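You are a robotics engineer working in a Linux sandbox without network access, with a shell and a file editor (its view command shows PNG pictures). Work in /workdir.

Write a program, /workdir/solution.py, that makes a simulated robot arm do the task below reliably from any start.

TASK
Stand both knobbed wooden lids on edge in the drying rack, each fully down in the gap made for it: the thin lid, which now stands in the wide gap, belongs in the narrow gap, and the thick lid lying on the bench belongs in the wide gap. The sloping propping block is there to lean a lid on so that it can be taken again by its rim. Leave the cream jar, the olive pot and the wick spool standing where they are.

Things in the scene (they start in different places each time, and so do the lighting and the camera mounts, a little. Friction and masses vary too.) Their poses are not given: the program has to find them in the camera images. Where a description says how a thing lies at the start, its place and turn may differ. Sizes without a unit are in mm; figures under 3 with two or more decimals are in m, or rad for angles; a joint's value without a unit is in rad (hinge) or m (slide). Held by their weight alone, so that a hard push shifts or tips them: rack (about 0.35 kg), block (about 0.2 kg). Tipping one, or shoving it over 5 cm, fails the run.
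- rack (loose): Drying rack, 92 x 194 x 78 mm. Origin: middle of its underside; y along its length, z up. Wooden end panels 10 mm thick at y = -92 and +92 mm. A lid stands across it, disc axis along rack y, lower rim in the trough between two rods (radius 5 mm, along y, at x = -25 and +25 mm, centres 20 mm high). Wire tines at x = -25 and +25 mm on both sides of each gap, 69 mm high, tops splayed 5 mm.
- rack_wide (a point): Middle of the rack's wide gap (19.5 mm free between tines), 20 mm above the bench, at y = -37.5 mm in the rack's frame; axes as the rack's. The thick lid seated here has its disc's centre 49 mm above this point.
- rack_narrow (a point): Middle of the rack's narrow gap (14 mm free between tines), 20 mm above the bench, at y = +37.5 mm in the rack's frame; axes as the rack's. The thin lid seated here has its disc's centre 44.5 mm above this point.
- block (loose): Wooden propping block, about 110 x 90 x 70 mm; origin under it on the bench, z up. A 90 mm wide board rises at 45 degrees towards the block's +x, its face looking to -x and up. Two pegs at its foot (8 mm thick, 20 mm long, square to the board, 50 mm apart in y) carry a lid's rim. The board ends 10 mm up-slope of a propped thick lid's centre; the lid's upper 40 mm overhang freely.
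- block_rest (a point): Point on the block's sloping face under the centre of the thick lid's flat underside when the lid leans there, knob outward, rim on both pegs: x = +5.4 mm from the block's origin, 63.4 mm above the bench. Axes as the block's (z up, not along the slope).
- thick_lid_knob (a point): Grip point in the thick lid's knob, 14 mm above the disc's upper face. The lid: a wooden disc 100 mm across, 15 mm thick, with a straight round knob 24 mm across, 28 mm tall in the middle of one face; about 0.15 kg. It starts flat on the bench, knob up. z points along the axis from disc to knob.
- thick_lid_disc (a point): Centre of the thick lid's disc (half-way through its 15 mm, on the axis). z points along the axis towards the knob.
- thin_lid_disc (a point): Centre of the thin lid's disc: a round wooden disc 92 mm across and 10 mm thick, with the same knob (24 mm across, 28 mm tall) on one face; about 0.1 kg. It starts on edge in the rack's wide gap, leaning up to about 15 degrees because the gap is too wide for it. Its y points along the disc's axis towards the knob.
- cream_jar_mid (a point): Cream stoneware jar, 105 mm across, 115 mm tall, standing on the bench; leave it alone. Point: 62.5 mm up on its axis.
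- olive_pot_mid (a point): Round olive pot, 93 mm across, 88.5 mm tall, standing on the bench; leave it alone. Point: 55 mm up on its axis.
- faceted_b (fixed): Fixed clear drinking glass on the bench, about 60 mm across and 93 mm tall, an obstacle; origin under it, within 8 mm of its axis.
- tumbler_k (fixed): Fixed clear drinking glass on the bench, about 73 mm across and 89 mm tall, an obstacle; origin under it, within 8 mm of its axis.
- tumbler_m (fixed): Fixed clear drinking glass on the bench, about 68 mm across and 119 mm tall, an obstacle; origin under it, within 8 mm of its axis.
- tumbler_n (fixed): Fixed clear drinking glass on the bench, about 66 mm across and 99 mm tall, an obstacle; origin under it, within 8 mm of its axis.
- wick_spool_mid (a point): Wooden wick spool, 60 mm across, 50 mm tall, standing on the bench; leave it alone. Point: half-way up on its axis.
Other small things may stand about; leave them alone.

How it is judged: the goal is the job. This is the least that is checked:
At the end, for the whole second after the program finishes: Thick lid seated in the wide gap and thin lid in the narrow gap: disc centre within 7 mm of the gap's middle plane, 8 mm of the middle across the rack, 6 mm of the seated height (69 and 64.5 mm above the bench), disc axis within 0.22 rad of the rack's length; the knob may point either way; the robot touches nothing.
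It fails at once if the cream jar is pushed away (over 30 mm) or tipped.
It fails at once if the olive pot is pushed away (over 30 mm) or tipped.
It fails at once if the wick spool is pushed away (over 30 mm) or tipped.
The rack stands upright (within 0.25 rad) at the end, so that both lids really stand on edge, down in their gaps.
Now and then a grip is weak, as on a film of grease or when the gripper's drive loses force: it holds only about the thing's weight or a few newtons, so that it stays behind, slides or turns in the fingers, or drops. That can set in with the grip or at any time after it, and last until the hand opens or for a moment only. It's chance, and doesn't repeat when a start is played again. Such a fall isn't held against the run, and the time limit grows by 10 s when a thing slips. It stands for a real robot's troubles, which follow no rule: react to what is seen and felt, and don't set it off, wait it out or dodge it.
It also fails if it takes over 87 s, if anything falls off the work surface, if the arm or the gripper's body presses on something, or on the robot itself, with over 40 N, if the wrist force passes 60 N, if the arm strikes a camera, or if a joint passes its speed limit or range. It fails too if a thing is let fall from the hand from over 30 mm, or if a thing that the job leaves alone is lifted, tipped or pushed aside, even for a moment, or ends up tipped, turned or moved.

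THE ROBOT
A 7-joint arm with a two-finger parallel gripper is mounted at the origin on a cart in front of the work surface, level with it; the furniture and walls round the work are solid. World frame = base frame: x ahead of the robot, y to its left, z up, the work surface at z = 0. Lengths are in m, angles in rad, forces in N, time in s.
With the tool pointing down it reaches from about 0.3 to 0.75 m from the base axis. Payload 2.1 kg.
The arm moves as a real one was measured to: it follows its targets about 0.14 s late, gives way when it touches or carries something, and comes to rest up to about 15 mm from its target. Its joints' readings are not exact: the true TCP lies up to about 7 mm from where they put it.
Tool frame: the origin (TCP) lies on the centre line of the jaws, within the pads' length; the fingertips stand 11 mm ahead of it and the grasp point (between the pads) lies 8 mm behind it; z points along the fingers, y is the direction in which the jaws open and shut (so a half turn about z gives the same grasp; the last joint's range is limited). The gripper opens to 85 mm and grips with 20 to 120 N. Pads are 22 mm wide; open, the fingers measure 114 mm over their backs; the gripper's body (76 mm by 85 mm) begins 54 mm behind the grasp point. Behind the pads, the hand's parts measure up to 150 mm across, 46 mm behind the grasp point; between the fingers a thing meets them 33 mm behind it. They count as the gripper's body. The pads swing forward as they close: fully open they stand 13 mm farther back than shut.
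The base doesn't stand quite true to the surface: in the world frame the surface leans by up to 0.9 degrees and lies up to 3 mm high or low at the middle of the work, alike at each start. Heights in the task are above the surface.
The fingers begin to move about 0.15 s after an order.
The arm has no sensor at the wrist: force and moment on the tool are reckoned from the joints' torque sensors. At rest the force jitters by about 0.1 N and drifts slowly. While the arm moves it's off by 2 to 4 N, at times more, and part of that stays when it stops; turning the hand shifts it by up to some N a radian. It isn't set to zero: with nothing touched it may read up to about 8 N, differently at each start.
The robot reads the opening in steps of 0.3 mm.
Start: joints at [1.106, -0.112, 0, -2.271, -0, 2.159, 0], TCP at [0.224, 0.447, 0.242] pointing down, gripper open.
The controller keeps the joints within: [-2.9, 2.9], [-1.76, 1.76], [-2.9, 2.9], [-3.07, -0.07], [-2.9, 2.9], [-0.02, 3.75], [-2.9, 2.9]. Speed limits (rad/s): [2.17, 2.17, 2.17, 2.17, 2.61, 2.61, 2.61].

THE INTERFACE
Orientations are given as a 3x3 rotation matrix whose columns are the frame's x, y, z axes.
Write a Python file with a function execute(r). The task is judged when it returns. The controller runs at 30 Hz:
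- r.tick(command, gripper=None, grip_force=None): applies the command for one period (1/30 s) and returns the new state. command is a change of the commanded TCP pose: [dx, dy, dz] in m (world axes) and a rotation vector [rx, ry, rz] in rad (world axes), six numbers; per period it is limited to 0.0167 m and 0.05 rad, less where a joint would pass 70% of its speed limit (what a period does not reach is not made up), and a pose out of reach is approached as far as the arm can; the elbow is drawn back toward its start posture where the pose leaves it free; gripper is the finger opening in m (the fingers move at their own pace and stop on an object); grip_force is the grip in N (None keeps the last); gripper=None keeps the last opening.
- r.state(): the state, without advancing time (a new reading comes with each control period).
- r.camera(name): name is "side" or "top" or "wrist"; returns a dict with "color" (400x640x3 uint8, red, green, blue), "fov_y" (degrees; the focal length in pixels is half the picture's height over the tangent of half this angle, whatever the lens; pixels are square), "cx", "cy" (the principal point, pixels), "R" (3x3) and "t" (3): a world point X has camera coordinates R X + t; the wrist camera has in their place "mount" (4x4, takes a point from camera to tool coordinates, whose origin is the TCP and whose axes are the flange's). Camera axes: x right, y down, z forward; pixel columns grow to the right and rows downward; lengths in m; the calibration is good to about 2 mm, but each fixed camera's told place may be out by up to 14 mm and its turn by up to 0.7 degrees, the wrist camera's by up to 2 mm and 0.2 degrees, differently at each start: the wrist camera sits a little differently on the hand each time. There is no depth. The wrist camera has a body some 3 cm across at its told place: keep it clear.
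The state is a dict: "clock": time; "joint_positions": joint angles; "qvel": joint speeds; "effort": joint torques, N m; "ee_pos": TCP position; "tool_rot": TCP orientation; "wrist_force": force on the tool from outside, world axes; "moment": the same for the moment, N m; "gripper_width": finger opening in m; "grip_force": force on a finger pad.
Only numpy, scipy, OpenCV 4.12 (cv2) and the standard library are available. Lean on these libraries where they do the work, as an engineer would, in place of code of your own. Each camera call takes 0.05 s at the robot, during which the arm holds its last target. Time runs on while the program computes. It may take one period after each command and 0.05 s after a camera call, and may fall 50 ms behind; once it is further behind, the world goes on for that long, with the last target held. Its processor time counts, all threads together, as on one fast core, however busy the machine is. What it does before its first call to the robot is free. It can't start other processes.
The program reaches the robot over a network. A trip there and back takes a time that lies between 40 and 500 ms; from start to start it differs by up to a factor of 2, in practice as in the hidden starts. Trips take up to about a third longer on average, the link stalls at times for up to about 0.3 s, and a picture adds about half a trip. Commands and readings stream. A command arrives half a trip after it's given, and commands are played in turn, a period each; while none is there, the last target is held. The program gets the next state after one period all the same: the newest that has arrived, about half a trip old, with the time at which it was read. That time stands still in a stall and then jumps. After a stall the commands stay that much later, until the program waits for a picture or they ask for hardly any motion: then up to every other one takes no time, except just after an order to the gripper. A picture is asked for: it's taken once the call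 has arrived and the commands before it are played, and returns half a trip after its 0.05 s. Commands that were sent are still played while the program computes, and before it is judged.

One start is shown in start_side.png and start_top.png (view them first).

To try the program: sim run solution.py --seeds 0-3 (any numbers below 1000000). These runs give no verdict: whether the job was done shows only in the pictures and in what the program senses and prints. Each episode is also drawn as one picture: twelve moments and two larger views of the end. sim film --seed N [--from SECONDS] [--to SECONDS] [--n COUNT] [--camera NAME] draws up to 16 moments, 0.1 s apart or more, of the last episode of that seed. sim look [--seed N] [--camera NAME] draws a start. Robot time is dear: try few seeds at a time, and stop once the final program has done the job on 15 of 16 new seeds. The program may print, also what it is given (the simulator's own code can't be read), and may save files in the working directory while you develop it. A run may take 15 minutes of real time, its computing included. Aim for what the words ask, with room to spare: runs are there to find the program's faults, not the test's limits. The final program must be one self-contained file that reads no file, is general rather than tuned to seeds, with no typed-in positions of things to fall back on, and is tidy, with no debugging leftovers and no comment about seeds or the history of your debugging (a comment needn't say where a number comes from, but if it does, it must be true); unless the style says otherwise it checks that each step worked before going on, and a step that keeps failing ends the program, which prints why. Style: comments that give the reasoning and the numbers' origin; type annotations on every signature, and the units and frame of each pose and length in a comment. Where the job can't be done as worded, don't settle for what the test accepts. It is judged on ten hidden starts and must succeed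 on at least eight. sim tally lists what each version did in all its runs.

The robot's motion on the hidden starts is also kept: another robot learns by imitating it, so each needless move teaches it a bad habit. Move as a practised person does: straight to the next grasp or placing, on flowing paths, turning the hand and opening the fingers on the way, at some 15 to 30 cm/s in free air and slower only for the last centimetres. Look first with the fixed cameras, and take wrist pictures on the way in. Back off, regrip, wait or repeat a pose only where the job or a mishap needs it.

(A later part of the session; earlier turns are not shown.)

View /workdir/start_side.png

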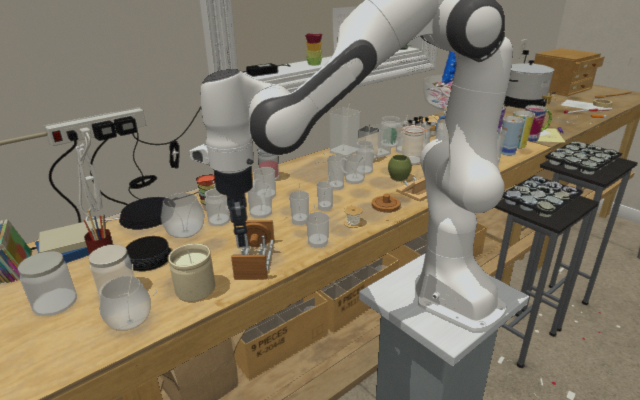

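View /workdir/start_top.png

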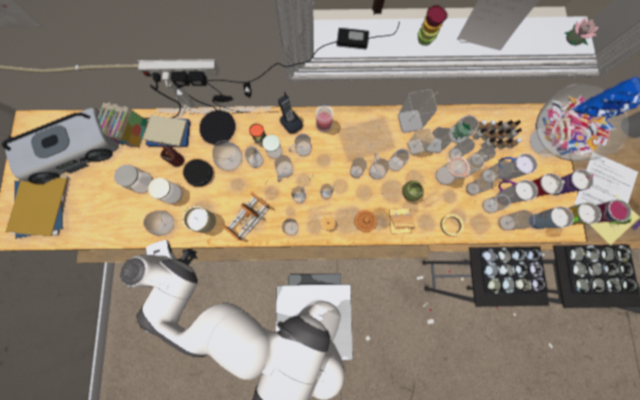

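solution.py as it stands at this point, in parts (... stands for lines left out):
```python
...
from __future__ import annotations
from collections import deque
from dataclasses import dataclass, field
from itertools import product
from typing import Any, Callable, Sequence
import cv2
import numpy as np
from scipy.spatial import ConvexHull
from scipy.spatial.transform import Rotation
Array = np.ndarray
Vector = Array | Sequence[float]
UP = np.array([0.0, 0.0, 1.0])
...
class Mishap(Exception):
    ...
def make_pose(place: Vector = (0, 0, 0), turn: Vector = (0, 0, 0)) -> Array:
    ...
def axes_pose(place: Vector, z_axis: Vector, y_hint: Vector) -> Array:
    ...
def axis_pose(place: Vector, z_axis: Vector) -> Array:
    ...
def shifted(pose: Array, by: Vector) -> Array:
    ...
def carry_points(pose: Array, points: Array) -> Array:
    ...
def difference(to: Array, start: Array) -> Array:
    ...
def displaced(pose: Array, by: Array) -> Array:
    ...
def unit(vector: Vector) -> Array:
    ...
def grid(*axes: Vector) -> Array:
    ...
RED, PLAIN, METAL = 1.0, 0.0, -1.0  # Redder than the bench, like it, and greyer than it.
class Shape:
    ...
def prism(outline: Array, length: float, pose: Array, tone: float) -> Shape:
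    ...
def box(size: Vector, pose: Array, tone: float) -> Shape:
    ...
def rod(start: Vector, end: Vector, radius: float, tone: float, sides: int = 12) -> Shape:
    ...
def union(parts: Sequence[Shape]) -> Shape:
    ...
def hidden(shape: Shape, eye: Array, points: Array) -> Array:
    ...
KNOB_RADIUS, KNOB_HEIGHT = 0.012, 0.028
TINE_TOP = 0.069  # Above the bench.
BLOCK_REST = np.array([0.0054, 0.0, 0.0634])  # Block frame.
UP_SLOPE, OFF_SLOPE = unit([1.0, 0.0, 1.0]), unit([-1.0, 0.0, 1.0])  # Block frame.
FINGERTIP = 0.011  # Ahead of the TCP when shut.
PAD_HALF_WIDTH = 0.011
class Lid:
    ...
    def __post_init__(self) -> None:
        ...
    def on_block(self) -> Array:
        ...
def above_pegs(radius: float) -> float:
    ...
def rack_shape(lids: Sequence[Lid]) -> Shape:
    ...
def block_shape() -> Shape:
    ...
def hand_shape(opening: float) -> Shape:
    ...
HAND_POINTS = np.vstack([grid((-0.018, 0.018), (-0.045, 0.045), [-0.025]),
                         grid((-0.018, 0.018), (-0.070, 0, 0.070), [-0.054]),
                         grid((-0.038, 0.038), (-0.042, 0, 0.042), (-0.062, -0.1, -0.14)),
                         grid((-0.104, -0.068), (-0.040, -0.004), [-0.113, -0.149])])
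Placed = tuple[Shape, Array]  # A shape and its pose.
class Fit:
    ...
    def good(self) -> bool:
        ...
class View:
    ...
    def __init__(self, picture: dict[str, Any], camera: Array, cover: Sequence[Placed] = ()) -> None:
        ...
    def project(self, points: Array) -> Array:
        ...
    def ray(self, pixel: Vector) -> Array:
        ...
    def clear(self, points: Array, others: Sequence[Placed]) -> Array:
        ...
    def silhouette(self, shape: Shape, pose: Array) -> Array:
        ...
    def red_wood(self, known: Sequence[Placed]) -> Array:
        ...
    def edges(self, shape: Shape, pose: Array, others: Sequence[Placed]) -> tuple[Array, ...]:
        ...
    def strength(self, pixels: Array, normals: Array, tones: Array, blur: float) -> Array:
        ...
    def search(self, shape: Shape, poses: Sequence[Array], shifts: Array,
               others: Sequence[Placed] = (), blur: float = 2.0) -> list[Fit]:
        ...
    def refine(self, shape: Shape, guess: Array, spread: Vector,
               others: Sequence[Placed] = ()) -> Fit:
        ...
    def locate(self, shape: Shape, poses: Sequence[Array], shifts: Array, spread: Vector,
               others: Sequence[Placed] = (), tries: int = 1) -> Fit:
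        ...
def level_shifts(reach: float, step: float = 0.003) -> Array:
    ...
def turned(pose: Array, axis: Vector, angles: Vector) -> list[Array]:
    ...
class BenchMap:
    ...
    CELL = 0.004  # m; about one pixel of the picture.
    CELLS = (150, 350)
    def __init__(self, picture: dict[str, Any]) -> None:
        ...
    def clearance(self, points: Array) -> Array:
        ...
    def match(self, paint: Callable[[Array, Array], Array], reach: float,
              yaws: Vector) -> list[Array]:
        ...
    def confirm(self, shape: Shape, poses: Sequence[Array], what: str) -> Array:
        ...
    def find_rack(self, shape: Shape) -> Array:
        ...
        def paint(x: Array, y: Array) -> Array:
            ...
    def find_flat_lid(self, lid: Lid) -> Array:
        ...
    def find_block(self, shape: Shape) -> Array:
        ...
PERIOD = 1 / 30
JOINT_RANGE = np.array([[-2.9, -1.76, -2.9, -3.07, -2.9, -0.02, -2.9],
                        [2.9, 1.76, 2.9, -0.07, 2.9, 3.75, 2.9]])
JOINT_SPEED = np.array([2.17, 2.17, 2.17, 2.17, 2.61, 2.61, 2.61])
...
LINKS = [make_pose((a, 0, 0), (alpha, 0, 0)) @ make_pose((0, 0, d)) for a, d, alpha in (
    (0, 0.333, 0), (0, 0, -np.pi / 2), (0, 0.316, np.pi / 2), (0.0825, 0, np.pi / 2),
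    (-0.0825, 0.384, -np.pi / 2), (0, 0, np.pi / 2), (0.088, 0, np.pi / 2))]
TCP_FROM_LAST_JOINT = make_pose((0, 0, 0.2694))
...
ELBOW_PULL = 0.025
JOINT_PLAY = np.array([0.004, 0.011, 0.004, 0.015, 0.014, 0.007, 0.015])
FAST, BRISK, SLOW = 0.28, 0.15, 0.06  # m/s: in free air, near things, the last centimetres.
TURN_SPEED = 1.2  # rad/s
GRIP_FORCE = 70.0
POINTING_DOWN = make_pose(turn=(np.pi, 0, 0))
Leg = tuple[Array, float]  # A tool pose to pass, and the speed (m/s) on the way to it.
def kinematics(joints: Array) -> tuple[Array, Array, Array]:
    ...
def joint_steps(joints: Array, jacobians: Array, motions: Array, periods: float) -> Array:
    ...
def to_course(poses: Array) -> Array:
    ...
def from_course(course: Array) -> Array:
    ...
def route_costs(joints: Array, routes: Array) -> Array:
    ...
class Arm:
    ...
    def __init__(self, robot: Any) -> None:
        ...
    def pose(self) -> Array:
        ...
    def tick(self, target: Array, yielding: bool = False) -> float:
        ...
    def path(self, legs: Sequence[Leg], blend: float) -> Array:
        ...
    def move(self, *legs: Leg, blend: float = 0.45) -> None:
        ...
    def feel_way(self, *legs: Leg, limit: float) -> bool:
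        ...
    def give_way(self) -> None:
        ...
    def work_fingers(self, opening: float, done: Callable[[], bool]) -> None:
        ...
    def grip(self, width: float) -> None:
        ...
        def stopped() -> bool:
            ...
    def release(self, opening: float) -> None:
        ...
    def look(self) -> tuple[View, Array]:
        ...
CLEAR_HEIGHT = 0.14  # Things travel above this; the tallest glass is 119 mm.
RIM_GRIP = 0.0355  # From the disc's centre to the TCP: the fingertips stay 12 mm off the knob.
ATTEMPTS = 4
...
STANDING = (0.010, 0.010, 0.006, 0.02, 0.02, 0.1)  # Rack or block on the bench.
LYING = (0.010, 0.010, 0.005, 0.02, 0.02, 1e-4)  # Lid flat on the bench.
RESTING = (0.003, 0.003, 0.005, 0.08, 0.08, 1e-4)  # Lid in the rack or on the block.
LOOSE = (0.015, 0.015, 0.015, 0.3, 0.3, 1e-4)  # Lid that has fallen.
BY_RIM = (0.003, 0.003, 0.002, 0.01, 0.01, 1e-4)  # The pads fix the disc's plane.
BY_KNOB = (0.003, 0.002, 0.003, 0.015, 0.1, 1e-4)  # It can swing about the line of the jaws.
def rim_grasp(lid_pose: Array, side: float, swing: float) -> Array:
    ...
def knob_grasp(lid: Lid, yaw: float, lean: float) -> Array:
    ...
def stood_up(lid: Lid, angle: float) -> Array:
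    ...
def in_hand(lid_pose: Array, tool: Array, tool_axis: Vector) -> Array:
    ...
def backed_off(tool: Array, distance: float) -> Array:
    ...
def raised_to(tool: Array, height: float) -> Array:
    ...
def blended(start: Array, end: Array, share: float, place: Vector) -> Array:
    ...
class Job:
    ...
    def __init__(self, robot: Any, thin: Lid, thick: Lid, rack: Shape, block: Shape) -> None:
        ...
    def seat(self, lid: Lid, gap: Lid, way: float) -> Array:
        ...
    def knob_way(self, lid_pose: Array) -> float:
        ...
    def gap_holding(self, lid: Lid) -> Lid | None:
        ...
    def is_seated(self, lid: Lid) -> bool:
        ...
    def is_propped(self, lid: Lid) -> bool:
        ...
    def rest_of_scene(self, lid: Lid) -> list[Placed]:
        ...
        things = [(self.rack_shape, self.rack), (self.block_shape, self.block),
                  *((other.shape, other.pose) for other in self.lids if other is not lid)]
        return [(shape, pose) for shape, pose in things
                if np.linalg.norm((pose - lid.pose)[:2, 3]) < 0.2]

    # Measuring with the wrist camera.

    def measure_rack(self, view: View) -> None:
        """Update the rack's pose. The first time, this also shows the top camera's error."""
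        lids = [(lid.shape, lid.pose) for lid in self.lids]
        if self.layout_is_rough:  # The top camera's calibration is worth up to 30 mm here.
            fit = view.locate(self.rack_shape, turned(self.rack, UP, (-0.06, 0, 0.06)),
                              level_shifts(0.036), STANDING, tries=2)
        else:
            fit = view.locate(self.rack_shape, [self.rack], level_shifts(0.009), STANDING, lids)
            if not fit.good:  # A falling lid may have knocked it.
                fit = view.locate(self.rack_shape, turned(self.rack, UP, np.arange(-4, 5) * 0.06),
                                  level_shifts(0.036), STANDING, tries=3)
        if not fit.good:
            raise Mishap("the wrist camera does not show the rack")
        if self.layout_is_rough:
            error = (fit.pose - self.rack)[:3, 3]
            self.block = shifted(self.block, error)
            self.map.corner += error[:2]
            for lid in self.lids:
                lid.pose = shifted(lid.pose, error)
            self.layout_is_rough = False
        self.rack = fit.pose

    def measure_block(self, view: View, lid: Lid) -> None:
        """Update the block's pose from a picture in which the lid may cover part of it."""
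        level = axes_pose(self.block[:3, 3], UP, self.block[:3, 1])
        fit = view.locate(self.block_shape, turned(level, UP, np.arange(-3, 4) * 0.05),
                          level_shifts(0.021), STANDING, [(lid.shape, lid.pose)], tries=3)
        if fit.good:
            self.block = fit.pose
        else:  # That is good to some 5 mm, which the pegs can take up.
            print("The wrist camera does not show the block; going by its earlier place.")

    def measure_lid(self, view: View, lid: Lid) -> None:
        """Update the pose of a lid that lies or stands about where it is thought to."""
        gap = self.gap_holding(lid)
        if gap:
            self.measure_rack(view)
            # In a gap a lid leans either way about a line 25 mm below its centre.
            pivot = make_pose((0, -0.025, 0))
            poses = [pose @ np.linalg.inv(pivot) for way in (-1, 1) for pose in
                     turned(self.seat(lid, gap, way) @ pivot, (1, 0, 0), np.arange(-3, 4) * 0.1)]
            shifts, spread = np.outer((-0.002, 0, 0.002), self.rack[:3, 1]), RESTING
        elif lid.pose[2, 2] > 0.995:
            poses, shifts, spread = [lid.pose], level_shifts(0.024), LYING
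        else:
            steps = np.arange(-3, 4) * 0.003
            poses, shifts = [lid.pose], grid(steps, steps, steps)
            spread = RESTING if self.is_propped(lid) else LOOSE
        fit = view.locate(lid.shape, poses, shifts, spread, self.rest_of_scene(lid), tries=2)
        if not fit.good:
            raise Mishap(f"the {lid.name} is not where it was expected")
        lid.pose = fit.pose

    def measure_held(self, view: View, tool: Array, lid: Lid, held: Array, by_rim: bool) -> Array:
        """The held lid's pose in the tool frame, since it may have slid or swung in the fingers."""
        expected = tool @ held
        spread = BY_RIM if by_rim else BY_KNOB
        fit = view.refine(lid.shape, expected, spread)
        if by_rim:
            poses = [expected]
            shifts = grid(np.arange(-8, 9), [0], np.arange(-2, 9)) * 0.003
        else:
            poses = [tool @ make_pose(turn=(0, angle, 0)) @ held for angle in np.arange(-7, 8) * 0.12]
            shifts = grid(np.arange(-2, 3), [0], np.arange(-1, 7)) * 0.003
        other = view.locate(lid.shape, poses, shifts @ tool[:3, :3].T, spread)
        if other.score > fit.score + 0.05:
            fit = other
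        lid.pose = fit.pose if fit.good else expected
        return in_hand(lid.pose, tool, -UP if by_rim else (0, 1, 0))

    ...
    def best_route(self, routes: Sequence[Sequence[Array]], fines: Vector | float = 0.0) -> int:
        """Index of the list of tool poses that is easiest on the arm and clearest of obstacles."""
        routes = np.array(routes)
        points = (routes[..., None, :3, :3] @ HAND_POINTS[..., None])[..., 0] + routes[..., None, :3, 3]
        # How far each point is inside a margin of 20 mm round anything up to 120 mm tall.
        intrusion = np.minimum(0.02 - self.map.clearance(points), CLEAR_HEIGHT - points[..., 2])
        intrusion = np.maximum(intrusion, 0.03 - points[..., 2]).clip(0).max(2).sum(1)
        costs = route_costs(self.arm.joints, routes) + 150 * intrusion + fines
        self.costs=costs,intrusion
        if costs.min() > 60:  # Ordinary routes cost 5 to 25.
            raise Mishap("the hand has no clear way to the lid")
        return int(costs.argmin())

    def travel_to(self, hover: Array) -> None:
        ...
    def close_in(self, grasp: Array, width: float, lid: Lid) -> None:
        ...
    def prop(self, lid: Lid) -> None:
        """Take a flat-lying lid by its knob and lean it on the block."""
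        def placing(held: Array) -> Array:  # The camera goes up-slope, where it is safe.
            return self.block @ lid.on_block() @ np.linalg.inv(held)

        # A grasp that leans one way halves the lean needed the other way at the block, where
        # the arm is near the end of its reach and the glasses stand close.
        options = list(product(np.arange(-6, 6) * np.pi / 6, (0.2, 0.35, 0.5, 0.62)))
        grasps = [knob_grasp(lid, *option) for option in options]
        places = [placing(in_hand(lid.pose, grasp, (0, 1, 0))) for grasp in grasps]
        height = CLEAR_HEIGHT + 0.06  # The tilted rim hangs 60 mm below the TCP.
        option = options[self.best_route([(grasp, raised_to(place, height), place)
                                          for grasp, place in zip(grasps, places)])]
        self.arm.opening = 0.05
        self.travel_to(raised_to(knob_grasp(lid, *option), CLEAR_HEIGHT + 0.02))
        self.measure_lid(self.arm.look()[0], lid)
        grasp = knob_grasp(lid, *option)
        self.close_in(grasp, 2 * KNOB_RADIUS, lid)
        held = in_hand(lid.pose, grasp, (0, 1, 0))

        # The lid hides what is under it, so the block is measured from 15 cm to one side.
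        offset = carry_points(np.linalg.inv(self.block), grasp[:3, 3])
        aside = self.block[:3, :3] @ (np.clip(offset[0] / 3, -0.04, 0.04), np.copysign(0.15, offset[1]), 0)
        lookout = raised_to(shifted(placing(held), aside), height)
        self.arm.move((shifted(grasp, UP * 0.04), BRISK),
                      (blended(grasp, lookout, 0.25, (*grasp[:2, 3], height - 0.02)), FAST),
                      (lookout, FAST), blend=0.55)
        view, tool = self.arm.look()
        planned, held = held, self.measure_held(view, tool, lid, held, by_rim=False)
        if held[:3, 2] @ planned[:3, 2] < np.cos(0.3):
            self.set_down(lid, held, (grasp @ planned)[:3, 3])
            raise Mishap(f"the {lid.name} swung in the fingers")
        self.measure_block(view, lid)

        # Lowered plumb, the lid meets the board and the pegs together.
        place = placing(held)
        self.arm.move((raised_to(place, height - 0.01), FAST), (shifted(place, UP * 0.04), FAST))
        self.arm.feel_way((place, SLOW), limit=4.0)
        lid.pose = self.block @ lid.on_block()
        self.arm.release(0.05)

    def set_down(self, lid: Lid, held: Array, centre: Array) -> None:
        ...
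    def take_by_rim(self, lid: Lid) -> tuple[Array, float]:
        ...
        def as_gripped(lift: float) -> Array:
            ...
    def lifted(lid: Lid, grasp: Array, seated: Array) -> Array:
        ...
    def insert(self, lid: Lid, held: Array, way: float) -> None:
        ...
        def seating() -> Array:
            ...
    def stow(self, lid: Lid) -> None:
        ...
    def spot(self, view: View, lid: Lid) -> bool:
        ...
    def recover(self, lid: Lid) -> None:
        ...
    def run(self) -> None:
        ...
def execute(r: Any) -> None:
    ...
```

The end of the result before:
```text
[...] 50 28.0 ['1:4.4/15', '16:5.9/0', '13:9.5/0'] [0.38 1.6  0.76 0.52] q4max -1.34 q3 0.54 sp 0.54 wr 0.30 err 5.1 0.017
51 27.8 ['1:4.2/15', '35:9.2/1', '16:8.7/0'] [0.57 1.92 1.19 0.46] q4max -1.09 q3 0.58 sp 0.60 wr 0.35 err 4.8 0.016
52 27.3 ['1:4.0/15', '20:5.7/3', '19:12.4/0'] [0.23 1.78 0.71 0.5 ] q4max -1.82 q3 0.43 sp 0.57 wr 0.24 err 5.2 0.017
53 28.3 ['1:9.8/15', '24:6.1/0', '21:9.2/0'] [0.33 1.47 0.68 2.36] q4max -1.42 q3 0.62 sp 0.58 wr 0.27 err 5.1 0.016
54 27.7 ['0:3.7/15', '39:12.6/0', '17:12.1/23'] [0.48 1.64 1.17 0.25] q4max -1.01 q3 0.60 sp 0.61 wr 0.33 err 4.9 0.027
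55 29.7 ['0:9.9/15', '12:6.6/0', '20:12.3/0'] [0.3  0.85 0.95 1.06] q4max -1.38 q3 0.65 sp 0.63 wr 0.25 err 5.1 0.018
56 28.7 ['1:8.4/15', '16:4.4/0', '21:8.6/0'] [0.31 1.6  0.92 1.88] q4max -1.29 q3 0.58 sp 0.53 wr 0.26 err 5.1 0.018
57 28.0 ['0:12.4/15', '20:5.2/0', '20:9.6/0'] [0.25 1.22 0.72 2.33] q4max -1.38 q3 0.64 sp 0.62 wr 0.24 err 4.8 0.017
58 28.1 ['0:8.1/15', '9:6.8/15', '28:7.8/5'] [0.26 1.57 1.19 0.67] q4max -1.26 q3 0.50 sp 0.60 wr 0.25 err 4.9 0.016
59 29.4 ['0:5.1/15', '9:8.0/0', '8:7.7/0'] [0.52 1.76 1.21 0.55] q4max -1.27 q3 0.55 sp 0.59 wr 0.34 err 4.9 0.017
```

```bash
cd /workdir; python3 - <<'EOF'
def sub(s,a,b):
    assert s.count(a)==1,(a,s.count(a)); return s.replace(a,b)
s=open('dev/p5_job.py').read()
a=s.index("        # How far each point is inside");b=s.index("        self.costs=")
s=s[:a]+'''        # How deep the hand comes into a margin of 20 mm round the things, and over them.
        depths = [np.minimum(0.02 - self.map.clearance(points), CLEAR_HEIGHT - points[..., 2]),
                  0.03 - points[..., 2]]
        for pose, half_size, top in ((self.rack, (0.046, 0.097), 0.125), (self.block, (0.055, 0.045), 0.078)):
            local = carry_points(np.linalg.inv(pose), points)
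            depths.append(np.minimum(0.02 - (np.abs(local[..., :2]) - half_size).max(-1), top - local[..., 2]))
        intrusion = np.max(depths, 0).clip(0).max(2).sum(1)
        costs = route_costs(self.arm.joints, routes) + 350 * intrusion + fines
'''+s[b:]
open('dev/p5_job.py','w').write(s)
EOF
cat dev/p[1-9]_*.py > solution.py
cat > dev/wrap_tail.py <<'EOF'

# ---- dev logging wrapper
import pickle as _pk, time as _tm
_exec = execute
FAULT = None
def execute(r):
    L=dict(ticks=[],pics=[],fits=[],ev=[]);cur={}
    class R:
        def state(s): return r.state()
        def tick(s,c,g=None,f=None):
            if FAULT: g=FAULT(cur['arm'],g,L)
            st=r.tick(c,g,f);a=cur['arm'];L['ticks'].append((np.array(c),g,st,a.target.copy(),a.trim.copy(),a.joints[0].copy()));return st
        def camera(s,n):
            a=r.state();c=r.camera(n);L['pics'].append((n,c,r.state(),a,len(L['ticks'])));return c
    i0=Arm.__init__
    def init(s,x): i0(s,x);cur['arm']=s
    Arm.__init__=init
    l0=View.locate
    def loc(s,shape,*a,**k):
        f=l0(s,shape,*a,**k);L['fits'].append((len(L['pics'])-1,len(shape.points),f.pose,f.score,f.count,s.camera));return f
    View.locate=loc
    mm=lambda v:np.round(np.array(v)*1e3,1).tolist()
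    def say(*a): print('%5.2f'%r.state()['clock'],*a)
    def wrap(cls,name,after):
        f=getattr(cls,name)
        def g(s,*a,**k):
            t=_tm.process_time();o=f(s,*a,**k);L['ev'].append((name,len(L['ticks'])));after(s,o,a,_tm.process_time()-t);return o
        setattr(cls,name,g)
    sc=lambda:'sc %.2f/%d'%L['fits'][-1][3:5]
    eul=lambda T:np.degrees(Rotation.from_matrix(T[:3,:3]).as_euler('xyz')).round(1).tolist()
    def lidinfo(s,o,a,t):
        l=a[1];Q=np.linalg.inv(s.rack if s.gap_holding(l) else s.block@l.on_block() if s.is_propped(l) else np.eye(4))@l.pose;say(l.name,sc(),mm(Q[:3,3]),Q[:3,2].round(2).tolist(),'%.2fs'%t)
    wrap(Job,'measure_rack',lambda s,o,a,t:say('rack',sc(),mm(s.rack[:3,3]),eul(s.rack),'%.2fs'%t))
    wrap(Job,'measure_block',lambda s,o,a,t:say('block',sc(),mm(s.block[:3,3]),eul(s.block),'%.2fs'%t))
    wrap(Job,'measure_lid',lidinfo)
    wrap(Job,'measure_held',lambda s,o,a,t:say('held',sc(),mm(o[:3,3]),'d',mm((o-a[3])[:3,3]),(o-a[3])[:3,2].round(3).tolist(),'%.2fs'%t))
    wrap(Job,'spot',lambda s,o,a,t:say('spot',o,mm(a[1].pose[:3,3]),a[1].pose[:3,2].round(2).tolist(),'%.2fs'%t))
    def err(s):
        d=difference(s.pose,s.target);R=s.target[:3,:3];return 'err',mm(d[:3]@R),np.round(d[3:]@R*1e3).tolist()
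    wrap(Arm,'grip',lambda s,o,a,t:say('grip',mm(s.state['gripper_width']),round(s.state['grip_force']),*err(s)))
    wrap(Arm,'release',lambda s,o,a,t:say('release',*err(s)))
    wrap(Arm,'feel_way',lambda s,o,a,t:o or say('CONTACT'))
    try: _exec(R())
    finally:
        fn=f'dev/logs/{int(_tm.time()*1000)%10**8}.pkl';_pk.dump(L,open(fn,'wb'));print(fn)
EOF
mkdir -p dev/logs; cat > dev/build.sh <<'EOF'
cat dev/p[1-9]_*.py > solution.py; cat solution.py dev/wrap_tail.py > dev/logged.py
EOF
sh dev/build.sh; OMP_NUM_THREADS=1 python3 dev/mock.py | cut -c1-70 | awk -F"'" '{print $1,$4,$6}' | paste - - - -; sim run dev/logged.py --seeds 0-1
```

```text
0 28.7 [ 11:12.4/21 23:8.9/0	1 27.5 [ 21:5.9/1 13:9.3/2	2 30.2 [ 24:7.0/0 24:8.6/2	3 29.8 [ 15:6.4/1 31:10.1/0
4 26.5 [ 20:6.6/0 18:10.3/0	5 28.8 [ 12:5.8/0 28:8.1/0	6 28.8 [ 20:4.9/0 24:9.9/2	7 27.5 [ 20:6.1/0 8:10.2/0
8 28.1 [ 16:3.5/0 23:10.2/0	9 28.5 [ 16:5.1/0 23:11.5/0	10 27.0 [ 21:7.1/0 8:8.0/0	11 26.2 [ 20:4.7/0 18:10.4/0
12 27.0 [ 38:7.1/0 12:7.8/2	13 27.1 [ 38:6.7/0 12:8.7/2	14 28.1 [ 16:4.8/0 15:10.2/1	15 25.8 [ 20:5.3/0 12:9.7/2
16 27.9 [ 16:5.2/0 8:7.5/0	17 28.3 [ 16:5.0/0 8:9.9/0	18 27.8 [ 16:6.5/0 10:12.4/0	19 26.6 [ 20:5.4/0 14:10.2/0
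20 30.9 [ 20:7.3/0 23:12.3/0	21 28.9 [ 9:4.8/0 28:7.1/0	22 27.4 [ 20:7.0/5 9:7.2/0	23 26.8 [ 21:6.4/0 12:9.8/2
24 29.5 [ 14:6.2/1 24:8.6/2	25 29.1 [ 13:7.5/0 22:10.8/0	26 27.1 [ 20:6.2/0 13:9.1/2	27 27.3 [ 38:6.8/0 12:8.1/2
28 26.6 [ 20:6.6/1 8:9.7/1	29 27.3 [ 32:7.0/0 12:9.3/2	30 28.8 [ 12:4.6/0 25:9.2/2	31 27.5 [ 39:11.5/0 13:8.5/2
32 30.8 [ 6:7.9/1 22:10.9/0	33 27.2 [ 33:6.0/0 14:9.5/0	34 29.3 [ 12:4.3/0 23:12.5/0	35 29.3 [ 20:7.1/0 23:12.4/0
36 27.9 [ 16:5.2/1 8:7.4/0	37 27.8 [ 13:6.1/0 25:7.9/2	38 27.2 [ 20:5.3/0 13:9.2/2	39 28.3 [ 16:3.7/0 24:9.9/2
40 29.7 [ 15:7.4/5 24:8.3/2	41 27.2 [ 39:7.4/1 9:7.6/0	42 28.6 [ 20:7.2/0 23:11.2/0	43 27.4 [ 24:5.4/0 25:8.4/2
44 28.5 [ 20:5.6/0 23:10.8/0	45 27.1 [ 20:5.9/1 13:7.4/2	46 30.3 [ 4:5.7/1 23:12.6/0	47 26.9 [ 35:8.6/1 8:6.9/0
48 29.6 [ 8:5.8/0 25:11.3/2	49 27.3 [ 20:6.7/0 11:15.8/20	50 28.0 [ 16:5.9/0 13:10.1/2	51 27.8 [ 35:9.5/1 16:11.1/7
52 27.2 [ 24:6.1/0 19:12.4/0	53 28.4 [ 24:6.1/0 23:10.3/0	54 27.9 [ 39:12.6/0 19:14.7/12	55 29.7 [ 12:6.6/0 22:12.5/0
56 28.8 [ 16:4.4/0 25:9.7/2	57 28.1 [ 20:5.2/0 22:10.6/0	58 28.8 [ 20:9.2/9 28:9.7/5	59 29.4 [ 9:8.0/0 8:7.7/0
seed 0: stopped at 38.65 s: the arm or the gripper's body pressed on something with over 40 N (gripper body on block_c0) (38.65 s, 0.8 s of it while the program computed)
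  peaks (forces smoothed over 0.04 s; joint_speed as a share of its limit): {'wrist_N': 33.82, 'joint_speed': 0.69}
  printed:
     4.41 rack sc 0.68/624 [483.7, -369.0, -0.1] [0.5, 0.3, -174.8] 0.11s
     4.41 thin lid sc 0.82/107 [1.3, -31.0, 61.4] [-0.0, 0.95, -0.31] 0.14s
     6.20 grip 9.1 68 err [-4.4, -2.5, 8.4] [6.0, -15.0, -1.0]
     7.81 held sc 0.79/64 [9.5, 1.2, 28.2] d [9.5, 1.2, -7.3] [-0.003, 0.0, 0.006] 0.02s
     7.81 rack sc 0.77/581 [485.7, -367.6, 0.6] [-0.3, 0.6, -174.3] 0.01s
     9.35 CONTACT
     9.66 release err [-0.2, -0.2, 0.9] [0.0, -2.0, -0.0]
    10.81 rack sc 0.77/547 [481.4, -364.4, 1.7] [-0.6, 0.2, -173.7] 0.05s
    10.88 thin lid sc 0.96/111 [1.0, 40.3, 63.0] [-0.01, 0.99, -0.13] 0.08s
    12.48 thick lid sc 0.54/126 [502.9, -160.4, 4.9] [-0.0, 0.0, 1.0] 0.02s
    14.41 grip 21.9 69 err [-1.3, -6.2, 0.3] [13.0, 4.0, 2.0]
    17.31 held sc 0.64/93 [-13.4, 0.8, 18.8] d [1.4, 0.8, -3.6] [0.018, 0.005, 0.013] 0.03s
    17.38 block sc 0.77/230 [554.1, 219.7, -0.6] [-0.9, 1.3, -170.5] 0.04s
    19.98 release err [1.0, 0.6, -0.5] [-7.0, 4.0, -4.0]
    22.39 thick lid sc 0.79/119 [-2.6, 0.3, 11.2] [0.02, -0.01, 1.0] 0.02s
    Mishap at 24.1 s: the fingers closed to 0 mm, not 15.
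    24.59 release err [0.5, 0.3, 0.0] [-2.0, 3.0, -2.0]
    26.83 spot True [647.3, 233.7, 28.5] [-0.5, -0.06, -0.86] 0.41s
    28.80 thick lid sc 0.72/103 [652.5, 227.7, 30.5] [-0.5, -0.07, -0.86] 0.03s
    Mishap at 30.7 s: the fingers closed to 0 mm, not 15.
    31.13 release err [0.8, 2.6, -0.5] [-2.0, 1.0, 2.0]
    33.48 spot True [645.1, 224.5, 12.8] [-0.05, 0.04, -1.0] 0.35s
    35.74 thick lid sc 0.88/33 [651.7, 220.5, 23.8] [-0.18, -0.11, -0.98] 0.02s
    dev/logs/21227404.pkl
seed 1: ran (30.12 s, 0.29 s of it while the program computed)
  peaks (forces smoothed over 0.04 s; joint_speed as a share of its limit): {'wrist_N': 10.37, 'joint_speed': 0.56}
  printed:
     1.96 rack sc 0.69/620 [540.9, 344.3, -2.8] [0.0, 1.2, 160.7] 0.10s
     1.96 thin lid sc 0.83/99 [-0.8, -30.0, 62.0] [0.01, 0.95, -0.31] 0.14s
     3.74 grip 9.1 72 err [1.3, -0.9, 8.6] [6.0, 1.0, -3.0]
     5.33 held sc 0.33/72 [-0.0, -0.0, 35.5] d [-0.0, -0.0, -0.0] [0.0, 0.0, 0.0] 0.04s
     5.38 rack sc 0.75/541 [538.3, 350.2, 1.0] [-0.4, 1.3, 161.4] 0.03s
     7.04 release err [1.3, -1.2, -1.8] [2.0, 3.0, 0.0]
     8.12 rack sc 0.74/566 [538.3, 348.0, -2.4] [-0.4, 1.1, 161.4] 0.03s
     8.12 thin lid sc 0.87/106 [-1.4, 41.0, 61.8] [0.0, 1.0, -0.08] 0.05s
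    10.53 thick lid sc 0.73/131 [541.9, -191.4, 5.6] [-0.01, 0.0, 1.0] 0.02s
    12.41 grip 21.9 69 err [2.4, -1.9, 1.1] [1.0, 4.0, -2.0]
    14.35 held sc 0.39/90 [-10.4, 2.5, 20.6] d [-1.6, 2.5, -3.5] [-0.01, -0.002, -0.004] 0.02s
    14.35 block sc 0.75/101 [527.8, -353.7, -2.3] [0.3, 1.5, -171.3] 0.03s
    16.55 CONTACT
    16.92 release err [-0.1, -0.4, 0.3] [1.0, -0.0, -0.0]
    19.44 thick lid sc 0.89/99 [1.4, 3.1, 9.2] [0.01, 0.01, 1.0] 0.02s
    20.77 grip 14.0 69 err [2.7, 1.6, 0.8] [-1.0, -1.0, 6.0]
    25.74 held sc 0.88/75 [-7.0, 2.9, 34.0] d [-7.0, 2.9, -1.5] [-0.002, 0.0, 0.009] 0.02s
    25.74 rack sc 0.79/402 [543.6, 358.5, 0.9] [-1.5, 0.7, 161.2] 0.01s
    27.54 release err [-2.3, 2.0, 1.0] [-11.0, -9.0, 2.0]
    28.73 rack sc 0.76/447 [539.6, 354.5, -2.3] [-0.9, -0.2, 160.9] 0.04s
    28.73 thick lid sc 0.86/117 [1.6, -40.5, 66.1] [-0.0, 1.0, 0.01] 0.07s
    Both lids are seated.
    dev/logs/21214709.pkl
seed 0 drawn, picture: /workdir/pics/film_4_0.png
seed 1 drawn, picture: /workdir/pics/film_4_1.png
2 run
```

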